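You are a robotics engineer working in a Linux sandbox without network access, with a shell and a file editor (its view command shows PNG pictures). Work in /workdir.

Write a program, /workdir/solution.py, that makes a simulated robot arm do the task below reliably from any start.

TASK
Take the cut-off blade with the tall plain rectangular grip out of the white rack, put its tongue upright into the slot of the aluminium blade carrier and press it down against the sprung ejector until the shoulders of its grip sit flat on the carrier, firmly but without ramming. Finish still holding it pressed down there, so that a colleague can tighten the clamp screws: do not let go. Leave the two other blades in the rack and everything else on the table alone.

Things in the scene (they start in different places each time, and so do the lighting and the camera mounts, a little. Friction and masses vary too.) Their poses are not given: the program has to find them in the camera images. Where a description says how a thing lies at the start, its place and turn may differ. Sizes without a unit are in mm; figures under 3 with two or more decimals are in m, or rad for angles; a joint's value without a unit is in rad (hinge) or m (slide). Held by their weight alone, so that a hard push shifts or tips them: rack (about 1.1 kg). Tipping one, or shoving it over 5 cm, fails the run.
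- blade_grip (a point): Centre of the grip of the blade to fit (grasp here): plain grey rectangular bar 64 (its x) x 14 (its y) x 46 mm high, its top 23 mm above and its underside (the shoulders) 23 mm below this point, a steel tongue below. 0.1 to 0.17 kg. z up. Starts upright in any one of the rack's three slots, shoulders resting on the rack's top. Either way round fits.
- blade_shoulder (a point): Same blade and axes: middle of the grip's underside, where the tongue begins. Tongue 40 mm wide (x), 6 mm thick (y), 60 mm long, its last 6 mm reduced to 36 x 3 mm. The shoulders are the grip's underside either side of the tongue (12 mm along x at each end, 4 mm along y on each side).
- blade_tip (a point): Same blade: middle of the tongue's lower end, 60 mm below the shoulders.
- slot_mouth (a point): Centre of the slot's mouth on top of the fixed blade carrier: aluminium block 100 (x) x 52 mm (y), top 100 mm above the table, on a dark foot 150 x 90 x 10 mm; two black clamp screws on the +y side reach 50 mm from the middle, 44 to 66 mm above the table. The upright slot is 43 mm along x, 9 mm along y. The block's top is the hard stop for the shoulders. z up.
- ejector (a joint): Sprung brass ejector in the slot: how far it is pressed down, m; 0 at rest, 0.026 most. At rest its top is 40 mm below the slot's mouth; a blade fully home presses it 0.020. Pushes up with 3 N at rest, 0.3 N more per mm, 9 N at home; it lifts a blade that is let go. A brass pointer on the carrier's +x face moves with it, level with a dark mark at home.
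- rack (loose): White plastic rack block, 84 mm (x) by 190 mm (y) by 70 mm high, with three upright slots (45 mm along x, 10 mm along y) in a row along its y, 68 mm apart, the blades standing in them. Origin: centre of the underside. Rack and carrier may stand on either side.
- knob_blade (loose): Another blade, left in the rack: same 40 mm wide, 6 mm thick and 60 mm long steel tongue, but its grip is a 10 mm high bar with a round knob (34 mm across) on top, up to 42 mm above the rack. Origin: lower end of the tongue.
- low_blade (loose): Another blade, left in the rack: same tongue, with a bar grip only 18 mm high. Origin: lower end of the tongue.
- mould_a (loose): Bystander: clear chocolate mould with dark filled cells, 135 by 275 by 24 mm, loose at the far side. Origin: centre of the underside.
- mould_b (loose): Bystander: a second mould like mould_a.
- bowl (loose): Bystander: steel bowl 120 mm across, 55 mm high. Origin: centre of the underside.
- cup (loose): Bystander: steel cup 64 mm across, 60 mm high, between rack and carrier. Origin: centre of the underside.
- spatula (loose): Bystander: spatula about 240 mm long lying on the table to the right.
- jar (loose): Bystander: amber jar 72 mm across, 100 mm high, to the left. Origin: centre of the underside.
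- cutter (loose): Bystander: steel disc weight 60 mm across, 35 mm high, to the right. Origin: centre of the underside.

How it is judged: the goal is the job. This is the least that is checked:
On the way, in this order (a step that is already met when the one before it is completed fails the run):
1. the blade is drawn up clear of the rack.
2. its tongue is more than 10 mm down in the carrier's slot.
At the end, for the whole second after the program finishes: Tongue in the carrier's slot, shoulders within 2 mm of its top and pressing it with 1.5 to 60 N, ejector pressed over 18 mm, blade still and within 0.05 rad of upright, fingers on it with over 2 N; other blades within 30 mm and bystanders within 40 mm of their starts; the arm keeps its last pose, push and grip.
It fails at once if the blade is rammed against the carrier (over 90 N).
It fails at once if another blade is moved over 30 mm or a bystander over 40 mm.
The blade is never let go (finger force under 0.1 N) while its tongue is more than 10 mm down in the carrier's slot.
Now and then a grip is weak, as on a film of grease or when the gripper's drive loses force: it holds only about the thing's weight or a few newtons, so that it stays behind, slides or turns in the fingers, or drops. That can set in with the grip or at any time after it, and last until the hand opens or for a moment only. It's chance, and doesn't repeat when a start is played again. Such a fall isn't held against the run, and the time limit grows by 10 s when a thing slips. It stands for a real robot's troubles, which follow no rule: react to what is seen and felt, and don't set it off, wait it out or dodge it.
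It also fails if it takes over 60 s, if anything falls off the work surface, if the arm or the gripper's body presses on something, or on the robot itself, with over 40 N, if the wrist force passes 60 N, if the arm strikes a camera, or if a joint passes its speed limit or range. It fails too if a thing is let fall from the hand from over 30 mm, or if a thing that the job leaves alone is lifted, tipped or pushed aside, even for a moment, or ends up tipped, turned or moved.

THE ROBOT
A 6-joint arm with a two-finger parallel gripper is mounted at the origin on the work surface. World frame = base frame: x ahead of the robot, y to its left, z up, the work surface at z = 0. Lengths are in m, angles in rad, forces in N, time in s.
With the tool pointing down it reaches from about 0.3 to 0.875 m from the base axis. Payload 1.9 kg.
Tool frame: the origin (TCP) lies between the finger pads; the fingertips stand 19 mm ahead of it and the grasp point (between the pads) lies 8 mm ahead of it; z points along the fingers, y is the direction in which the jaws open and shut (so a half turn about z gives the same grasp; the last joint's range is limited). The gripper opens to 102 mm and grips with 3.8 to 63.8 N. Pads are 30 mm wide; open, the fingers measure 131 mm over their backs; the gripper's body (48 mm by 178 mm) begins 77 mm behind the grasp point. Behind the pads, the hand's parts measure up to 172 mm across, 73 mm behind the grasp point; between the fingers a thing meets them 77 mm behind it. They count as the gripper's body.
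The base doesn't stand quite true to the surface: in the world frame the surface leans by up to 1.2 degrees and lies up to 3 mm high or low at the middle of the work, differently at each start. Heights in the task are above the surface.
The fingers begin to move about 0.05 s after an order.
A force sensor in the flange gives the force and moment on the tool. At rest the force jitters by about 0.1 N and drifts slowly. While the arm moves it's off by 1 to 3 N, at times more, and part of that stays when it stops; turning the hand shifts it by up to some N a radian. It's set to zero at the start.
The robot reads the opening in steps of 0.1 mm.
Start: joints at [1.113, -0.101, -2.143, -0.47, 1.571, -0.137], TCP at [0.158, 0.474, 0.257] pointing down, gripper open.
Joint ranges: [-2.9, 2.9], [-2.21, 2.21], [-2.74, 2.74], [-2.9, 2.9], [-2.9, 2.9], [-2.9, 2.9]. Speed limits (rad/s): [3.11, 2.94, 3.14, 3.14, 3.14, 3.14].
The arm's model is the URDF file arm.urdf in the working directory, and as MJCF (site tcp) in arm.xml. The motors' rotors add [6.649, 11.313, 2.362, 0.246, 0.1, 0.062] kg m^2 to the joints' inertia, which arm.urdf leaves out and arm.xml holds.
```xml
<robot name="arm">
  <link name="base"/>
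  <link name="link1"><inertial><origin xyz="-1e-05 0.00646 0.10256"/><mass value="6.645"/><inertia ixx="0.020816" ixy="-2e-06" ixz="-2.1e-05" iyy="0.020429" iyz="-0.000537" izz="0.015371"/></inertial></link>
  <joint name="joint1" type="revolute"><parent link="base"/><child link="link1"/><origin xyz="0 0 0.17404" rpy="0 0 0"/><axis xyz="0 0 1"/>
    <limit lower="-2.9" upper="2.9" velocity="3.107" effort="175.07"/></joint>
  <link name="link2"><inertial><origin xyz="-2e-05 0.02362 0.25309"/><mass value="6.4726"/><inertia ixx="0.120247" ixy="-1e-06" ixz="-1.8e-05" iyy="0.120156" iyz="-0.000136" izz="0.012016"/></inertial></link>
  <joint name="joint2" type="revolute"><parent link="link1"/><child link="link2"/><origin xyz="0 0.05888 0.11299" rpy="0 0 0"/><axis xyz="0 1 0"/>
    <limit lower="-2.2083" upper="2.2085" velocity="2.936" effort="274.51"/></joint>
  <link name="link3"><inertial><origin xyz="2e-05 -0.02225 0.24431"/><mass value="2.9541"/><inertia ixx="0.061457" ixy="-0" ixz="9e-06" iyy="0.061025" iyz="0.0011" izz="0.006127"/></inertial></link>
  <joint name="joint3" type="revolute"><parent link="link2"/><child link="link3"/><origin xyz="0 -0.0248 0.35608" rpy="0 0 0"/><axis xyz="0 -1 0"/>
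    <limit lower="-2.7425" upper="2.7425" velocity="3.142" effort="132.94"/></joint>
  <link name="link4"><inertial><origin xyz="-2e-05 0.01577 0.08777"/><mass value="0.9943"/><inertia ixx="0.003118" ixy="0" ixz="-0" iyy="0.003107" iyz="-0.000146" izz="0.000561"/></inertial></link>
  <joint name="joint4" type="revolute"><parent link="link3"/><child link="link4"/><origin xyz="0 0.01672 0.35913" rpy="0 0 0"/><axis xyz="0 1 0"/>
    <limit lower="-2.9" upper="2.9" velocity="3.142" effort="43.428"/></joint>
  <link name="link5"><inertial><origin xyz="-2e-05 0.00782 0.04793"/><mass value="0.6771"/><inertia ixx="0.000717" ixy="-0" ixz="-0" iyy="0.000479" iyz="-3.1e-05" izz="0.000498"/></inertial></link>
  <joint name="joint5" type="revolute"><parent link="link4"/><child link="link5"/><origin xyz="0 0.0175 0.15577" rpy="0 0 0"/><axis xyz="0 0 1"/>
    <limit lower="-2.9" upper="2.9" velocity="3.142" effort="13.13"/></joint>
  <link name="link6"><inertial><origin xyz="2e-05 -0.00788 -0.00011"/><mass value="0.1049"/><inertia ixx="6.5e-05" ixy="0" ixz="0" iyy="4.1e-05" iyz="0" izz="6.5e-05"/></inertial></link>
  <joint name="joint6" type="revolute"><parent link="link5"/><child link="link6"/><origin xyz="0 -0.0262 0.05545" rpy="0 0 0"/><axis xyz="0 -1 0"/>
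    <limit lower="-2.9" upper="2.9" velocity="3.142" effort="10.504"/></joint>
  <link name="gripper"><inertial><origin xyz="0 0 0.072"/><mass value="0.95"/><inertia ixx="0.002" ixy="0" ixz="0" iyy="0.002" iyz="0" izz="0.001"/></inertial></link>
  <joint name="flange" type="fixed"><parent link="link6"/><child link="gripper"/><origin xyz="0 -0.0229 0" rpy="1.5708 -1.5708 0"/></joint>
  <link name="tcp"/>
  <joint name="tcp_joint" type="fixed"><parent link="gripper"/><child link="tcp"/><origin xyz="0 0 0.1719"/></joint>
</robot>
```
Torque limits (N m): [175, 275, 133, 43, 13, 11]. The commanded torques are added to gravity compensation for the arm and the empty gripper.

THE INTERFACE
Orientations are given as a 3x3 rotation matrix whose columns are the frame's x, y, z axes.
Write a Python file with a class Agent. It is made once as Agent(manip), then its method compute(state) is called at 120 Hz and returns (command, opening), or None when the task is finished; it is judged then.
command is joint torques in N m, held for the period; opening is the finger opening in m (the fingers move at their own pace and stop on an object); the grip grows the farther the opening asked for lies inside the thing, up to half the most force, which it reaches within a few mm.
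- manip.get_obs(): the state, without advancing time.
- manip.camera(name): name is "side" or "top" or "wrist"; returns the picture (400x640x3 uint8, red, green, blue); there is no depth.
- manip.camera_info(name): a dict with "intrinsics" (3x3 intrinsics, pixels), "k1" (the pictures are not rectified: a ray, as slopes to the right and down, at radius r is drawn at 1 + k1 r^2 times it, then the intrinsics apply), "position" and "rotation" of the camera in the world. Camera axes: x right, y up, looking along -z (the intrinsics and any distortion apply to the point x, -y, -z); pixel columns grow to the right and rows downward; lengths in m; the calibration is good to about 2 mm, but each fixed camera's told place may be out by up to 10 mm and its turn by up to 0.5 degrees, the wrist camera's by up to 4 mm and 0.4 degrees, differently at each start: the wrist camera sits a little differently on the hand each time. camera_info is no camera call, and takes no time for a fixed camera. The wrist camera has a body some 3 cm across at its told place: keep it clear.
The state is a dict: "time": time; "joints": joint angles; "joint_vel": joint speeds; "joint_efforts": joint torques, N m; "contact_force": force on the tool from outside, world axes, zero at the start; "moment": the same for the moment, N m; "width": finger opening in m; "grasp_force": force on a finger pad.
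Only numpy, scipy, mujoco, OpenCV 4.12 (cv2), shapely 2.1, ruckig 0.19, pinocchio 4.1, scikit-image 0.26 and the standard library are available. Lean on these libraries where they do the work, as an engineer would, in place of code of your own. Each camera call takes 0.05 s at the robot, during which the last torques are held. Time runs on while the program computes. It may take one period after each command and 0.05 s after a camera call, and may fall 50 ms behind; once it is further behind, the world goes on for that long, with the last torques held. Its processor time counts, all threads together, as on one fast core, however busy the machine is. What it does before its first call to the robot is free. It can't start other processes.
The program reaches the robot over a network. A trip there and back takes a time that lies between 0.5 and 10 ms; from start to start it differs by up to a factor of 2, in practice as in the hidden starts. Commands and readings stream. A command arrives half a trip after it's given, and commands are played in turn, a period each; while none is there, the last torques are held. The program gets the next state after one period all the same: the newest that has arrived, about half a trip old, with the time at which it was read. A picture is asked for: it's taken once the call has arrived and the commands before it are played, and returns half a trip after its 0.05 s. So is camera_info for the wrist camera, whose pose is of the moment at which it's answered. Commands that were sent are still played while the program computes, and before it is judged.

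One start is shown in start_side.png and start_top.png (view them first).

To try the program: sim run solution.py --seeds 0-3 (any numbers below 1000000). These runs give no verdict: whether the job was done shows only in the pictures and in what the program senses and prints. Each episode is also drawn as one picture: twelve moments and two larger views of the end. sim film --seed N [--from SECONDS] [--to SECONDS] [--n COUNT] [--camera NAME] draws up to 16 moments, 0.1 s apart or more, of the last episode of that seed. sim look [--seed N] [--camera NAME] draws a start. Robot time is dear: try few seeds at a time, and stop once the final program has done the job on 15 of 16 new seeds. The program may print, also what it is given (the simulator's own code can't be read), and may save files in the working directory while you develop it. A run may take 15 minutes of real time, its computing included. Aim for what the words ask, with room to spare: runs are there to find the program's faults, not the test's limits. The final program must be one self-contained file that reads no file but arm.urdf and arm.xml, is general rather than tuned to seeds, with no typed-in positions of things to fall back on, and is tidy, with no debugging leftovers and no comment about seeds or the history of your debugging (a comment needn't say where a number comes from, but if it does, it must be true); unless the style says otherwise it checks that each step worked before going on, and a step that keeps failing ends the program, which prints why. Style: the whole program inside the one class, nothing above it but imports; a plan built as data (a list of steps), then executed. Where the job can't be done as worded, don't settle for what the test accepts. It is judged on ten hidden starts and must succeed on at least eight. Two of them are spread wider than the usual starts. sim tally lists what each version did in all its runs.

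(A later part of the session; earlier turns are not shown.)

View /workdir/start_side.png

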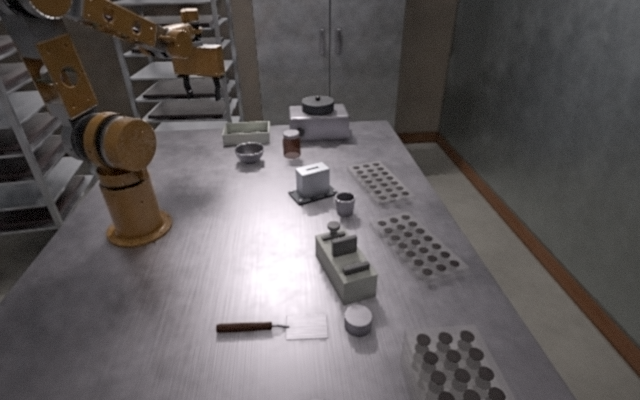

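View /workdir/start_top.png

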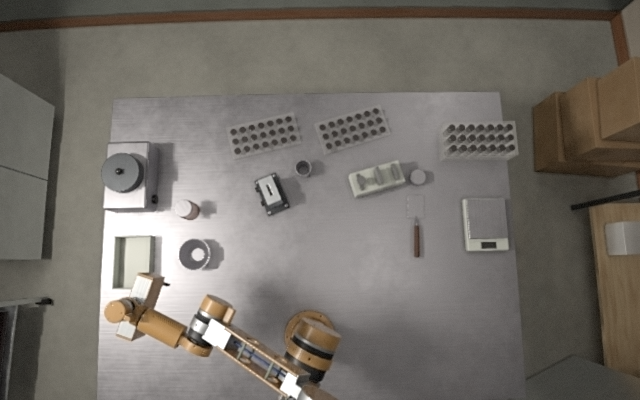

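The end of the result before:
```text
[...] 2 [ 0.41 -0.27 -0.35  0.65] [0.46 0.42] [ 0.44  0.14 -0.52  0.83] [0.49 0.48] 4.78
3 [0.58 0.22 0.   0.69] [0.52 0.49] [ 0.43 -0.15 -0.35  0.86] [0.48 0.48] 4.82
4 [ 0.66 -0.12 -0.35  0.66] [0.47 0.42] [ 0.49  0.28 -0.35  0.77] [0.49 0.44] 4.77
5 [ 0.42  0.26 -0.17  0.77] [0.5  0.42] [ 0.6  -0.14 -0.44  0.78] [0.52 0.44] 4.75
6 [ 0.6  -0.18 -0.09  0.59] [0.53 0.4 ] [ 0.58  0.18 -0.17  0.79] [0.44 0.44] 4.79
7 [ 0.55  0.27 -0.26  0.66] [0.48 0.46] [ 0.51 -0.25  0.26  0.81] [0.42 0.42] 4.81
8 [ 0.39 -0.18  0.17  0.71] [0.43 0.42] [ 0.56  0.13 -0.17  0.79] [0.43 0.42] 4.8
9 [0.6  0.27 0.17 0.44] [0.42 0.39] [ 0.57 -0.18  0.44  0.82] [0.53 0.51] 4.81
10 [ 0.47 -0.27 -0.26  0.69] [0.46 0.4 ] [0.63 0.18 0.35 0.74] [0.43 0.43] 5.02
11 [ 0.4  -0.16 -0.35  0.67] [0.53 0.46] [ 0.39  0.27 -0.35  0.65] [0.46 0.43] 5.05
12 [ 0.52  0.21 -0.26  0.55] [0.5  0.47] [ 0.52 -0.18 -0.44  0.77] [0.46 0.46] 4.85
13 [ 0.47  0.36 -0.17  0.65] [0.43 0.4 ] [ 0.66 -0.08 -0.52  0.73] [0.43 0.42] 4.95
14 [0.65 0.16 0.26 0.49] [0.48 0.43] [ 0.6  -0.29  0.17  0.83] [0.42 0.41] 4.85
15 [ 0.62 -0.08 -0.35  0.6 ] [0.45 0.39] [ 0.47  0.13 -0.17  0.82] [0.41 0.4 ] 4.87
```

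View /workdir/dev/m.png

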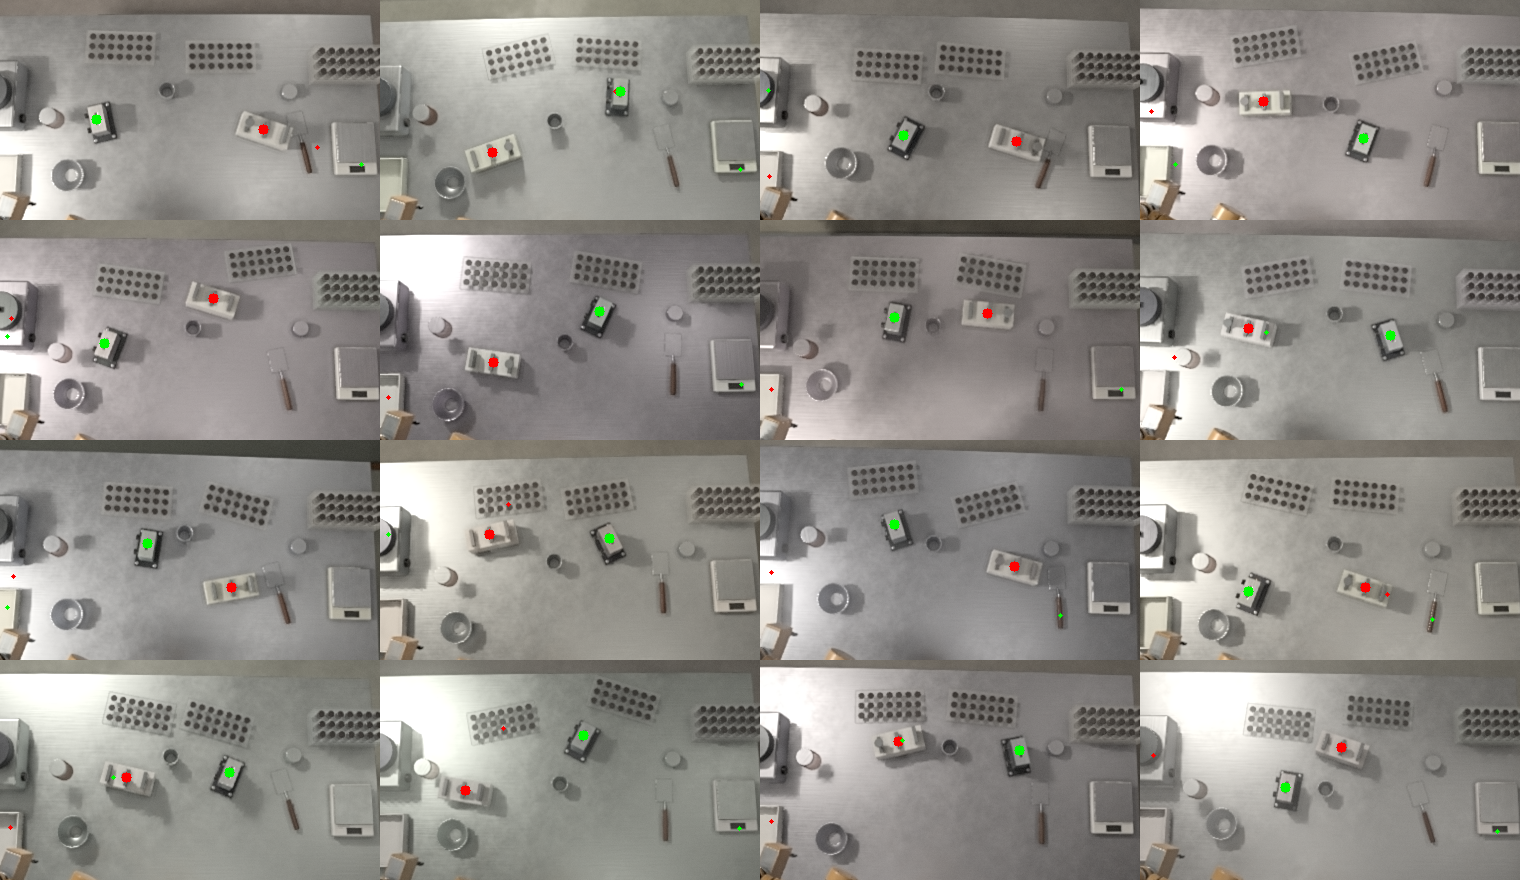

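```bash
cd /workdir; cat > dev/collect.py <<'E'
import numpy as np, cv2, mujoco, pickle, time
from scipy.spatial.transform import Rotation as Rot
class Agent:
    DT=1/120
    def __init__(self, manip):
        cv2.setNumThreads(1)
        self.manip=manip
        self.model=mujoco.MjModel.from_xml_path('arm.xml'); self.model.opt.gravity[:]=0
        self.data=mujoco.MjData(self.model)
        self.state=manip.get_obs()
        self.q=self.state['joints'].copy(); self.qd=np.zeros(6)
        self.pos,self.rot,_=self.fk(self.q)
        self.integ=np.zeros(6); self.opening=0.102
        self.log=[]; self.views=[]
        self.job=self.run()
    def fk(self,q):
        m,d=self.model,self.data
        d.qpos[:]=q; mujoco.mj_kinematics(m,d); mujoco.mj_comPos(m,d)
        J=np.zeros((6,6)); mujoco.mj_jacSite(m,d,J[:3],J[3:],0)
        return d.site_xpos[0].copy(),d.site_xmat[0].reshape(3,3).copy(),J
    def ik(self,q,pos,rot,n=2):
        for _ in range(n):
            p,R,J=self.fk(q)
            q=q+np.linalg.solve(J,np.r_[pos-p,cv2.Rodrigues(rot@R.T)[0].ravel()])
        return q
    def compute(self,state):
        self.state=state
        if next(self.job,'end')=='end': return None
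        q=self.ik(self.q,self.pos,self.rot); qd=(q-self.q)/self.DT; qdd=(qd-self.qd)/self.DT
        e=self.q-self.qd*self.DT-state['joints']; ed=self.qd-state['joint_vel']
        self.q,self.qd=q,qd
        m,d=self.model,self.data
        d.qpos[:]=state['joints']; d.qvel[:]=qd; mujoco.mj_forward(m,d)
        M=np.zeros((6,6)); mujoco.mj_fullM(m,M,d.qM) if hasattr(d,'qM') else mujoco.mj_fullM(m,d,M)
        w=22.
        self.integ+=M@e*w*w*4*self.DT
        tau=M@(qdd+w*w*e+1.6*w*ed)+self.integ+d.qfrc_bias
        self.log.append(np.r_[state['time'],e,qd,tau,self.integ,state['contact_force'],state['moment'],state['joints'],state['joint_vel'],state['joint_efforts'],M@qdd+d.qfrc_bias])
        return tau,self.opening
    def move(self,pos,rot,v=0.35,w=1.1):
        p0,R0=self.pos,self.rot; r=Rot.from_matrix(rot@R0.T).as_rotvec()
        T=max(0.5,np.linalg.norm(pos-p0)/v+0.3,np.linalg.norm(r)/w+0.3); n=int(T/self.DT)
        for i in range(1,n+1):
            s=i/n; s=s**3*(10-15*s+6*s*s)
            self.pos=p0+s*(pos-p0); self.rot=cv2.Rodrigues(r*s)[0]@R0
            yield
    def wait(self,t):
        for _ in range(int(t/self.DT)): yield
    @staticmethod
    def project(cam,P):
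        c=(P-cam['position'])@cam['rotation']
        s=np.stack([c[...,0],-c[...,1]],-1)/-c[...,2:]
        s=s*(1+cam['k1']*(s*s).sum(-1,keepdims=True))
        K=cam['intrinsics']
        return s*[K[0,0],K[1,1]]+K[:2,2]
    def search(self,img,cam,parts):
        RES=0.003;n=40
        X,Y=np.meshgrid(np.arange(0.18,0.96,RES),np.arange(-0.62,0.62,RES))
        g=np.log(img.astype(np.float32).mean(2)+10); grads=[]
        for z,*_ in parts:
            uv=self.project(cam,np.dstack([X,Y,np.full_like(X,z)])).astype(np.float32)
            p=cv2.GaussianBlur(cv2.remap(g,uv,None,cv2.INTER_LINEAR),(0,0),0.8)
            gx,gy=cv2.Sobel(p,-1,1,0)/8,cv2.Sobel(p,-1,0,1)/8
            m=gx*gx+gy*gy+0.012**2
            grads.append(((gx*gx-gy*gy)/m,2*gx*gy/m))
        X,Y=X[n:-n,n:-n],Y[n:-n,n:-n];H,W=X.shape
        best=np.full(X.shape,-9.);ang=np.zeros_like(best)
        for yaw in np.radians(np.arange(-60,60,5)):
            c,s=np.cos(yaw),np.sin(yaw);tot=0
            for (z,hx,hy,cy,w),G in zip(parts,grads):
                e=G[0]*np.float32(np.cos(2*yaw))+G[1]*np.float32(np.sin(2*yaw))
                pts=[(sg*hx,y0+b,1) for y0 in cy for sg in(-1,1) for b in np.arange(-hy+.003,hy,.008)]+[(a,y0+sg*hy,-1) for y0 in cy for sg in(-1,1) for a in np.arange(-hx+.003,hx,.008)]
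                acc=np.zeros(X.shape,np.float32)
                for a,b,sg in pts:
                    u,v=n+round((c*a-s*b)/RES),n+round((s*a+c*b)/RES)
                    (np.add if sg>0 else np.subtract)(acc,e[v:v+H,u:u+W],out=acc)
                tot=tot+w*acc/len(pts)
            ang[tot>best]=yaw;best=np.maximum(best,tot)
        i=np.unravel_index(best.argmax(),best.shape)
        return X[i],Y[i],ang[i],best[i]
    def down(self,yaw):
        c,s=np.cos(yaw),np.sin(yaw)
        return np.array([[c,s,0],[s,-c,0],[0,0,-1.]])
    def snap(self,tag):
        yield from self.wait(0.25)
        q=self.state['joints'].copy()
        img=self.manip.camera('wrist'); info=self.manip.camera_info('wrist')
        self.views.append(dict(tag=tag,img=img,info=info,q=q,q2=self.manip.get_obs()['joints'].copy()))
        yield
    def run(self):
        top=self.manip.camera('top'),self.manip.camera_info('top')
        side=self.manip.camera('side'),self.manip.camera_info('side')
        info=self.manip.camera_info('wrist')
        cp,cR=self.rot.T@(info['position']-self.pos),self.rot.T@info['rotation']
        print(self.rot.round(3),cp,cR.round(4))
        t=time.process_time()
        rack=self.search(*top,[(0.07,0.042,0.095,[0],0.7),(0.088,0.032,0.007,[-0.068,0,0.068],0.3)])
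        car=self.search(*top,[(0.1,0.05,0.026,[0],0.4),(0.01,0.075,0.045,[0],0.4),(0.1,0.0215,0.0045,[0],0.2)])
        print(np.round(rack,3),np.round(car,3),time.process_time()-t)
        yield
        sg=np.sign(cp[0])
        for tag,o,z,dist in sorted((('rack',rack,0.09,0.25),('car',car,0.1,0.22)),key=lambda a:-a[1][1]):
            for dy,tilt in ((0.9,0),(0,0.25),(-0.9,0)):
                R=self.down(o[2]+dy+(0 if sg>0 else np.pi))@Rot.from_rotvec([0,-sg*tilt,0]).as_matrix()
                ray=R@cR@np.array([0,0.1,-1.])
                p=np.array([o[0],o[1],z])-ray*dist-R@cp
                print(tag,p.round(3))
                yield from self.move(p,R)
                yield from self.snap(tag)
        name='/workdir/dev/c_%d.pkl'%(top[1]['position'][0]*1e6)
        pickle.dump(dict(top=top,side=side,views=self.views,log=np.array(self.log),rack=rack,car=car,cp=cp,cR=cR),open(name,'wb'));print(name)
E
python - <<'E'
import mujoco,numpy as np
print(mujoco.__version__, mujoco.mj_fullM.__doc__)
m=mujoco.MjModel.from_xml_path('/workdir/arm.xml');d=mujoco.MjData(m);d.qpos[:]=[1.113, -0.101, -2.143, -0.47, 1.571, -0.137];mujoco.mj_forward(m,d)
R=d.site_xmat[0].reshape(3,3);print(R,R.T@(np.array([0.1744, 0.5496, 0.4091])-d.site_xpos[0]))
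E
```

```text
3.10.0 mj_fullM(m: mujoco._structs.MjModel, d: mujoco._structs.MjData, dst: typing.Annotated[numpy.typing.NDArray[numpy.float64], "[m, n]", "flags.writeable", "flags.c_contiguous"]) -> None

Convert sparse inertia matrix into full (i.e. dense) matrix.

[[ 3.15325548e-01  9.48983289e-01 -7.18176731e-04]
 [ 9.48982846e-01 -3.15326149e-01 -9.88552855e-04]
 [-1.16458004e-03 -3.69821427e-04 -9.99999253e-01]] [ 0.07663765 -0.00775859 -0.15217555]
```

```bash
cd /workdir; sed -i 's/mujoco.mj_fullM(m,M,d.qM) if hasattr(d,.qM.) else //' dev/collect.py; sim run dev/collect.py --seeds 0-1
```

```text
seed 0: ran (11.64 s, 0.13 s of it while the program computed)
  peaks (forces smoothed over 0.04 s; joint_speed as a share of its limit): {'wrist_N': 1.14, 'joint_speed': 0.72}
  printed:
    [[ 0.315  0.949 -0.001]
     [ 0.949 -0.315 -0.002]
     [-0.002 -0.    -1.   ]] [ 0.07672226 -0.00778192 -0.15251966] [[ 6.000e-04  9.625e-01  2.712e-01]
     [ 1.000e+00 -2.000e-04 -1.800e-03]
     [-1.700e-03  2.712e-01 -9.625e-01]]
    [ 0.468 -0.326 -0.349  0.602] [0.513 0.289 0.262 0.784] 0.33596767000000005
    car [0.505 0.251 0.165]
    car [0.495 0.276 0.173]
    car [0.478 0.306 0.165]
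    rack [ 0.444 -0.35   0.185]
    rack [ 0.458 -0.33   0.19 ]
    rack [ 0.451 -0.297  0.185]
    /workdir/dev/c_282854.pkl
seed 1: ran (11.23 s, 0.2 s of it while the program computed)
  peaks (forces smoothed over 0.04 s; joint_speed as a share of its limit): {'wrist_N': 1.27, 'joint_speed': 0.77}
  printed:
    [[ 0.315  0.949 -0.001]
     [ 0.949 -0.315 -0.002]
     [-0.002 -0.    -1.   ]] [ 0.07672243 -0.00777853 -0.15252372] [[ 6.000e-04  9.625e-01  2.712e-01]
     [ 1.000e+00 -2.000e-04 -1.800e-03]
     [-1.700e-03  2.712e-01 -9.625e-01]]
    [0.384 0.259 0.349 0.746] [ 0.6   -0.218 -0.087  0.788] 0.346884329
    rack [0.381 0.225 0.185]
    rack [0.379 0.249 0.19 ]
    rack [0.352 0.27  0.185]
    car [ 0.579 -0.251  0.165]
    car [ 0.579 -0.224  0.173]
    car [ 0.573 -0.19   0.165]
    /workdir/dev/c_285734.pkl
seed 0 drawn, picture: /workdir/pics/film_7_0.png
seed 1 drawn, picture: /workdir/pics/film_7_1.png
2 run
```

```bash
cd /workdir; python - <<'E'
import pickle,numpy as np,cv2
np.set_printoptions(precision=3,suppress=True,linewidth=200)
rows=[]
for f in ('282854','285734'):
    d=pickle.load(open(f'dev/c_{f}.pkl','rb'))
    im=[v['img'][...,::-1] for v in d['views']]
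    rows+= [np.hstack(im[:3]),np.hstack(im[3:])]
    for v in d['views']: print((v['q2']-v['q'])*1e3)
cv2.imwrite('dev/m.png',np.vstack(rows))
L=d['log']
for r in L[:700:12]: print('%.2f'%r[0],(r[1:7]*1e3).round(1),r[7:13].round(2),(r[13:19]-r[49:55]).round(2),r[25:28].round(1))
try:
    import matplotlib; print('mpl')
except Exception as e: print(e)
E
```

View /workdir/dev/m.png

```text
[ 0.002 -0.001 -0.    -0.003  0.002 -0.001]
[ 0.     0.    -0.    -0.003  0.003  0.001]
[ 0.002  0.024 -0.005 -0.006 -0.001 -0.001]
[-0.001 -0.002 -0.002  0.001 -0.004  0.   ]
[ 0.006  0.087  0.     0.     0.002 -0.003]
[ 0.002 -0.005  0.002  0.     0.003 -0.003]
[0.005 0.127 0.148 0.    0.005 0.001]
[-0.055  0.004  0.003 -0.001  0.009 -0.002]
[-0.003  0.004  0.     0.001  0.    -0.004]
[-0.003  0.001 -0.002  0.001  0.004 -0.002]
[ 0.001  0.001 -0.008  0.001 -0.001 -0.002]
[ 0.079  0.002  0.004 -0.004 -0.004  0.003]
0.00 [0. 0. 0. 0. 0. 0.] [0. 0. 0. 0. 0. 0.] [ 0.11 -0.25  0.25 -0.02 -0.01 -0.  ] [0. 0. 0.]
0.40 [-0.2 -0.2 -0.6 -0.4 -0.  -1.5] [-0.07 -0.04 -0.06 -0.02 -0.   -0.07] [-2.65 -3.   -2.13 -0.15 -0.02 -0.17] [-0.2  0.7  0.8]
0.50 [-0.2 -0.2 -0.9 -3.6 -0.1 -4.3] [-0.25 -0.15 -0.22 -0.07 -0.   -0.25] [-3.13 -3.2  -1.98 -0.97 -0.03 -0.22] [-1.1  2.4  1.1]
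0.60 [-0.  -0.1 -0.9 -4.2 -0.1 -3.7] [-0.49 -0.26 -0.39 -0.13 -0.   -0.49] [-3.39 -3.83 -1.98 -0.91 -0.04 -0.22] [-0.6  2.1  0. ]
0.70 [-0.  -0.2 -0.7 -2.9 -0.2 -2.7] [-0.74 -0.32 -0.51 -0.19 -0.   -0.74] [-4.24 -4.87 -2.5  -0.85 -0.06 -0.24] [-0.3  1.  -1.9]
0.80 [-0.3 -0.4 -0.8 -1.8 -0.3 -2.3] [-0.96 -0.29 -0.54 -0.25 -0.   -0.96] [-4.51 -3.97 -2.85 -0.82 -0.06 -0.27] [-1.1 -0.1  0.3]
0.90 [-0.5 -0.6 -0.8 -1.1 -0.3 -2.2] [-1.1  -0.16 -0.46 -0.31 -0.   -1.1 ] [-5.13 -5.31 -2.64 -0.87 -0.07 -0.29] [-0.3  1.6  0.3]
1.00 [-0.8 -0.5 -0.7 -0.7 -0.3 -2. ] [-1.12  0.03 -0.32 -0.36  0.   -1.12] [-5.55 -1.26 -2.65 -0.83 -0.08 -0.3 ] [-0.1 -0.7  2. ]
1.10 [-0.9  0.5 -0.3 -0.9 -0.3 -1.6] [-1.    0.2  -0.17 -0.38  0.   -1.  ] [-5.28  5.79 -2.52 -0.85 -0.09 -0.29] [-1.6  0.1 -0.5]
1.20 [-0.8  1.   0.1 -0.8 -0.2 -0.9] [-0.78  0.28 -0.05 -0.33  0.   -0.78] [-5.    4.39 -2.01 -0.9  -0.07 -0.26] [ 0.7 -0.2 -0.9]
1.30 [-0.5  1.   0.4 -0.5 -0.1  0. ] [-0.51  0.24  0.01 -0.23  0.   -0.51] [-4.48  4.65 -0.89 -0.88 -0.07 -0.22] [ 0.2 -0.2  2.2]
1.40 [-0.1  0.9  2.1  1.  -0.   0.9] [-0.25  0.13  0.02 -0.12  0.   -0.25] [-3.61  5.3   2.68 -0.83 -0.07 -0.19] [ 1.4 -0.3 -0.7]
1.50 [0.3 0.5 2.2 1.6 0.  1.5] [-0.06  0.03  0.01 -0.03 -0.   -0.06] [-2.06  2.57  2.1  -0.78 -0.06 -0.17] [ 0.4 -0.3 -0.1]
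1.60 [ 0.7  0.   1.4  1.5 -0.   1.8] [-0. -0. -0.  0.  0. -0.] [-1.74  2.28  2.07 -0.76 -0.04 -0.16] [ 0.1  1.  -0.3]
1.70 [ 0.8 -0.1  0.7  1.5 -0.   1.8] [-0.  0.  0.  0.  0. -0.] [-1.98  2.57  1.59 -0.6  -0.06 -0.14] [ 0.2  0.6 -0. ]
1.80 [ 0.8 -0.1  0.4  1.5 -0.   1.8] [ 0. -0. -0. -0.  0.  0.] [-0.46  3.33  1.9  -0.52 -0.05 -0.12] [-0.1  0.5  0.3]
1.96 [ 0.8 -0.3  0.2  1.8 -0.1  2.6] [ 0.01  0.    0.02  0.03 -0.01  0.07] [ 2.39  2.19  1.99 -0.13 -0.05  0.05] [-0.2  0.2 -0.2]
2.06 [ 1.1 -0.1  0.4  6.3 -1.7  8. ] [ 0.04  0.02  0.1   0.17 -0.04  0.39] [ 3.28  2.88  2.1   1.04 -0.22  0.26] [-0.7  0.1 -0.4]
2.16 [ 0.8 -0.1  0.4  6.4 -2.3  7.4] [ 0.08  0.06  0.21  0.36 -0.07  0.82] [ 2.71  2.51  2.09  0.92 -0.21  0.26] [ 0.   0.6 -1. ]
2.26 [ 0.5 -0.1  0.4  4.4 -1.7  5.6] [ 0.1   0.1   0.33  0.54 -0.07  1.21] [ 2.53  2.71  2.06  0.96 -0.2   0.3 ] [ 1.1  1.  -0.3]
2.36 [ 0.4 -0.1  0.5  3.  -1.1  4.6] [ 0.09  0.15  0.42  0.67 -0.03  1.47] [ 2.96  3.92  2.46  0.97 -0.2   0.33] [-0.9 -0.4  0.5]
2.46 [ 0.3  0.   0.5  2.2 -0.4  3.8] [0.07 0.18 0.46 0.7  0.03 1.55] [ 3.4   3.9   2.33  1.04 -0.09  0.34] [-1.7 -0.9 -0.3]
2.56 [0.1 0.1 0.6 1.6 4.3 2.9] [0.04 0.19 0.43 0.64 0.09 1.44] [3.11 3.45 2.76 0.99 0.28 0.33] [-1.6  0.6 -1. ]
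2.66 [0.  0.2 0.5 1.  5.3 1.7] [0.01 0.16 0.34 0.5  0.11 1.17] [2.77 4.8  2.41 0.96 0.23 0.29] [-2.  -0.7  1.5]
2.76 [-0.1  0.2  0.3  0.3  3.6  0.4] [-0.    0.11  0.23  0.33  0.1   0.8 ] [2.39 3.08 2.28 0.89 0.21 0.26] [-3.  -0.9  2. ]
2.86 [-0.5  0.1  0.  -0.2  2.2 -0.8] [-0.    0.06  0.11  0.16  0.06  0.41] [-0.37  2.94  2.06  0.82  0.19  0.21] [-2.2 -0.2 -0.2]
2.96 [-0.8 -0.  -0.2 -0.7  1.3 -1.9] [-0.    0.01  0.03  0.04  0.01  0.1 ] [-1.94  2.93  1.72  0.77  0.19  0.17] [-3.9 -0.6  0.7]
3.06 [-0.8 -0.1 -0.4 -0.9  0.7 -2.6] [0. 0. 0. 0. 0. 0.] [-3.14  3.21  1.83  0.74  0.18  0.15] [-2.8 -0.6  0.9]
3.16 [-0.7 -0.2 -0.4 -0.9  0.4 -2.6] [-0. -0.  0.  0.  0. -0.] [-3.28  2.8   1.72  0.67  0.19  0.13] [-2.9 -0.4  0.6]
3.26 [-0.4 -0.2 -0.4 -0.9  0.2 -2.6] [0. 0. 0. 0. 0. 0.] [-1.88  1.15  1.54  0.67  0.19  0.1 ] [-2.8 -0.3  0.7]
3.41 [-0.2 -0.3 -0.7 -1.2  0.2 -2. ] [ 0.   -0.01 -0.02 -0.03  0.01  0.06] [-2.8  -2.61 -0.52  0.43  0.19  0.15] [-2.9 -0.5  0.9]
3.51 [ 0.1 -0.6 -2.3 -6.6 -0.1  0.1] [ 0.01 -0.06 -0.11 -0.15  0.04  0.36] [ 0.02 -2.15 -2.31 -1.04  0.19  0.21] [-3.3  0.3  0.3]
3.61 [ 0.9 -0.5 -2.  -8.3 -0.5  1. ] [ 0.02 -0.12 -0.24 -0.32  0.07  0.76] [ 3.6  -2.97 -2.04 -0.97  0.2   0.24] [-2.7 -0.1 -0.8]
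3.71 [ 0.9 -0.2 -1.3 -5.8 -0.3  1.8] [ 0.05 -0.17 -0.35 -0.49  0.07  1.16] [ 2.79 -2.74 -2.31 -0.9   0.21  0.3 ] [-3.1 -0.   0.1]
3.81 [ 0.5 -0.2 -1.  -3.7 -0.1  2.5] [ 0.08 -0.2  -0.43 -0.64  0.04  1.46] [ 2.78 -2.35 -2.38 -0.98  0.2   0.33] [-4.1 -0.4  0.4]
3.91 [ 0.3 -0.3 -0.8 -2.5 -0.1  2.7] [ 0.12 -0.18 -0.45 -0.7  -0.02  1.61] [ 2.77 -4.04 -2.52 -1.03  0.15  0.35] [-6.6  0.2 -0.2]
4.01 [ 0.3 -0.2 -0.7 -1.9 -4.1  2.5] [ 0.15 -0.13 -0.4  -0.67 -0.08  1.56] [ 3.09 -3.15 -2.36 -1.01 -0.27  0.35] [-6.6  1.6 -0.9]
4.11 [ 0.2 -0.1 -0.5 -1.3 -5.6  1.9] [ 0.15 -0.08 -0.31 -0.55 -0.12  1.31] [ 3.32 -2.93 -2.45 -0.95 -0.24  0.32] [-5.4  1.5  0. ]
4.21 [ 0.3 -0.  -0.3 -0.6 -4.   0.7] [ 0.12 -0.04 -0.2  -0.37 -0.11  0.92] [ 3.2  -2.88 -2.13 -0.9  -0.22  0.27] [-6.2  1.1 -0.5]
4.31 [ 0.2  0.   0.   0.1 -2.3 -0.6] [ 0.06 -0.01 -0.1  -0.18 -0.06  0.48] [ 2.5  -3.24 -2.01 -0.85 -0.21  0.22] [-6.   1.9 -0.6]
4.41 [ 0.1  0.1  0.2  0.6 -1.1 -1.9] [ 0.02 -0.   -0.02 -0.04 -0.02  0.11] [ 2.58 -2.45 -1.87 -0.77 -0.2   0.18] [-7.5  2.2  0.4]
4.51 [-0.1  0.1  0.4  1.  -0.4 -2.9] [-0.  0. -0. -0.  0.  0.] [ 2.8  -3.15 -1.66 -0.76 -0.18  0.16] [-7.   1.5 -0.4]
4.61 [-0.2  0.1  0.4  1.   0.  -2.9] [ 0.  0.  0. -0.  0.  0.] [ 1.98 -2.3  -1.67 -0.71 -0.18  0.13] [-7.   1.7 -0.4]
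4.71 [-0.2  0.1  0.4  1.   0.  -2.9] [ 0.  0.  0. -0.  0.  0.] [ 1.65 -2.84 -1.32 -0.68 -0.2   0.09] [-7.1  1.3 -0.3]
4.86 [-0.4  0.1  0.4  1.   0.1 -3.4] [-0.02 -0.01 -0.01 -0.   -0.   -0.04] [-1.96 -3.17 -1.85 -0.57 -0.2  -0.03] [-7.2  1.9 -0.3]
4.96 [-1.   0.1  0.1  1.   0.5 -7.8] [-0.12 -0.04 -0.04 -0.   -0.   -0.25] [-3.24 -2.22 -1.57 -0.56 -0.19 -0.24] [-8.1  1.8 -0.3]
5.06 [-0.6  0.   0.   0.9  0.5 -7. ] [-0.28 -0.08 -0.08 -0.   -0.   -0.58] [-2.52 -4.15 -1.87 -0.49 -0.18 -0.23] [-9.2  3.3 -0.3]
5.16 [-0.3 -0.1 -0.1  0.5  0.5 -4.8] [-0.48 -0.1  -0.11 -0.01 -0.   -0.99] [-3.07 -3.99 -1.83 -0.56 -0.17 -0.27] [-8.1  1.6  0.7]
5.26 [-0.2 -0.2 -0.2 -0.7  0.5 -3.8] [-0.7  -0.09 -0.11 -0.02 -0.   -1.41] [-3.73 -3.27 -1.81 -0.84 -0.16 -0.31] [-7.5  4.5 -3.1]
5.36 [-0.3 -0.3 -0.4 -1.1  0.5 -3.4] [-0.89 -0.02 -0.06 -0.05 -0.   -1.81] [-4.76 -3.14 -2.38 -0.75 -0.16 -0.36] [-7.2  0.4  0. ]
5.46 [-0.4  0.2 -0.1 -0.9  0.5 -3.3] [-1.04  0.13  0.04 -0.08 -0.   -2.14] [-4.69  4.6  -0.04 -0.72 -0.14 -0.4 ] [-6.2  2.1  0.5]
5.56 [-0.6  0.5  1.7  0.5  0.5 -3.1] [-1.12  0.32  0.2  -0.12 -0.   -2.35] [-5.42  4.35  2.59 -0.79 -0.13 -0.43] [-3.1  1.1  1.4]
5.66 [-0.7  0.3  1.5  0.6  0.5 -2.8] [-1.12  0.52  0.39 -0.14  0.   -2.42] [-6.31  3.38  2.65 -0.86 -0.13 -0.44] [-4.2  0.6 -0.3]
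5.76 [-0.6  0.4  1.   0.3  0.5 -2.2] [-1.03  0.68  0.58 -0.1   0.   -2.37] [-5.19  3.05  2.4  -0.85 -0.12 -0.44] [-6.3  1.8 -1. ]
5.86 [-0.5  0.6  0.9  0.1  0.6 -1.4] [-0.9   0.76  0.73 -0.03  0.   -2.2 ] [-4.77  5.15  3.14 -0.84 -0.1  -0.41] [-3.9 -0.6  0.6]
5.96 [-0.3  0.6  0.9  1.4  0.6 -0.5] [-0.74  0.76  0.82  0.06  0.   -1.96] [-3.9   5.17  2.73  0.   -0.07 -0.38] [-6.  -1.2 -2.1]
6.06 [-0.1  0.4  1.3  7.6  0.6  0.4] [-0.59  0.71  0.83  0.13  0.   -1.66] [-4.29  5.38  2.99  1.11 -0.06 -0.35] [-2.  -2.1  2.4]
6.16 [0.1 0.4 1.2 7.4 0.6 1. ] [-0.44  0.61  0.77  0.16  0.   -1.34] [-4.28  4.38  3.17  0.88 -0.06 -0.32] [-1.1 -0.2 -1. ]
6.26 [0.2 0.3 0.9 4.7 0.6 1.5] [-0.32  0.48  0.64  0.16  0.   -1.01] [-2.81  4.44  2.68  0.81 -0.02 -0.28] [-1.8  0.4  1.6]
No module named 'matplotlib'
```

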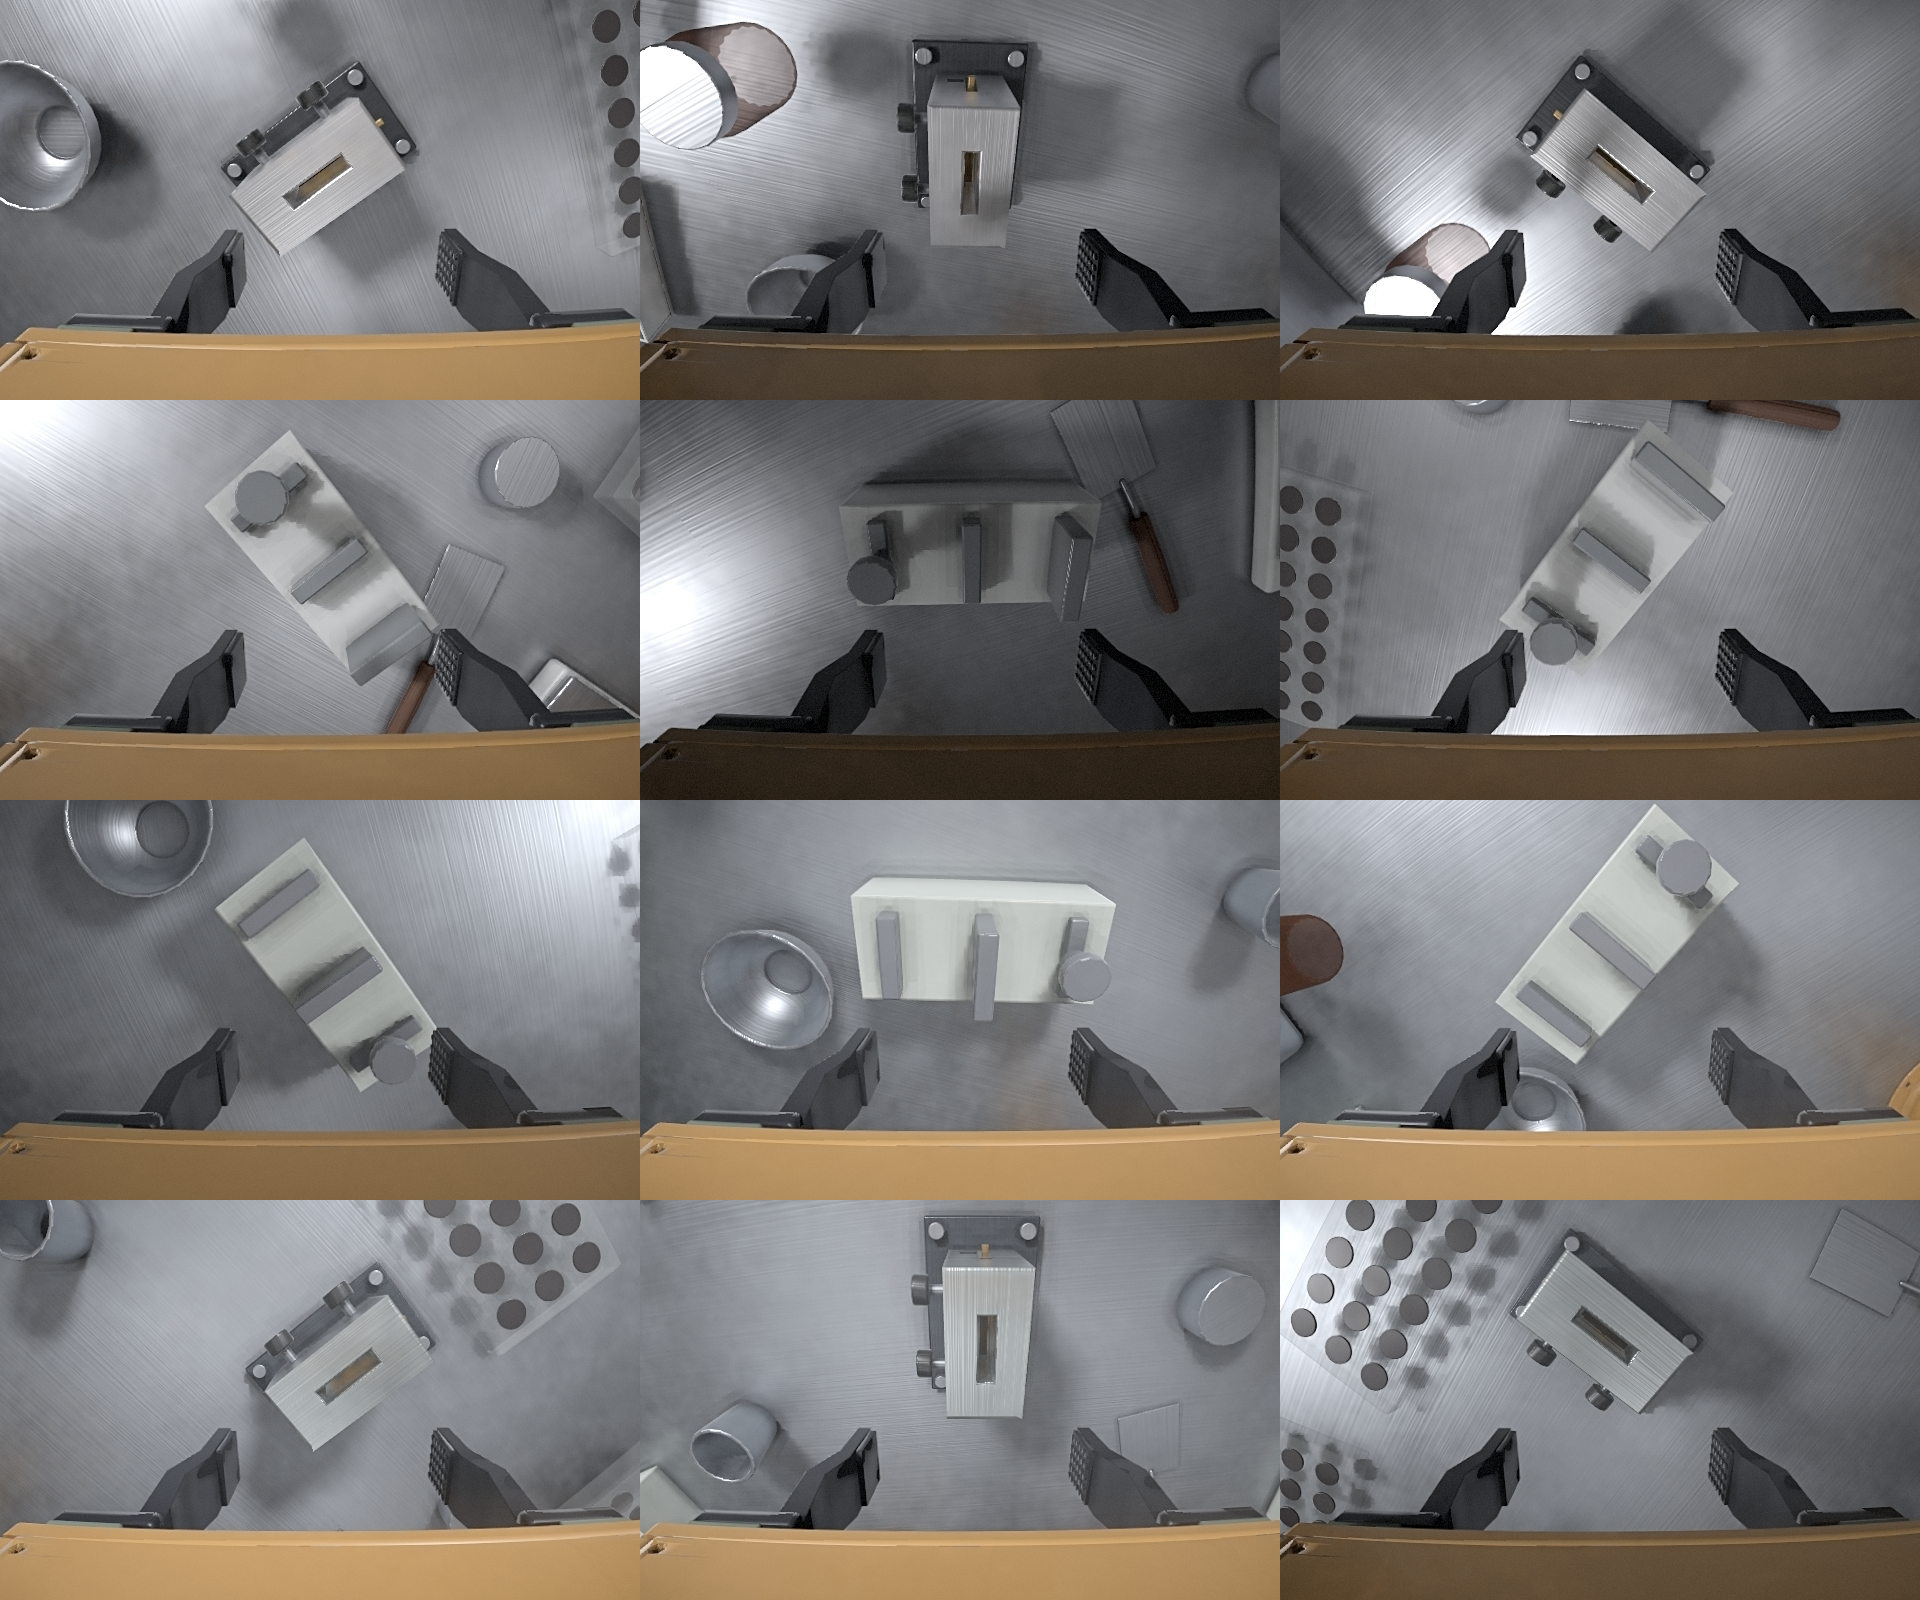

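```bash
cd /workdir; python - <<'E'
import pickle,numpy as np,cv2
a=pickle.load(open('dev/c_282854.pkl','rb'))['views'];b=pickle.load(open('dev/c_285734.pkl','rb'))['views']
z=lambda v,x,y:cv2.resize(v['img'][y:y+200,x:x+200,::-1],None,fx=3.2,fy=3.2,interpolation=cv2.INTER_CUBIC)
cv2.imwrite('dev/m.png',np.vstack([np.hstack([z(a[0],220,60),z(a[1],230,55),z(b[4],240,30)]),np.hstack([z(b[1],280,60),z(b[0],260,100),z(a[4],290,60)])]))
E
```

View /workdir/dev/m.png

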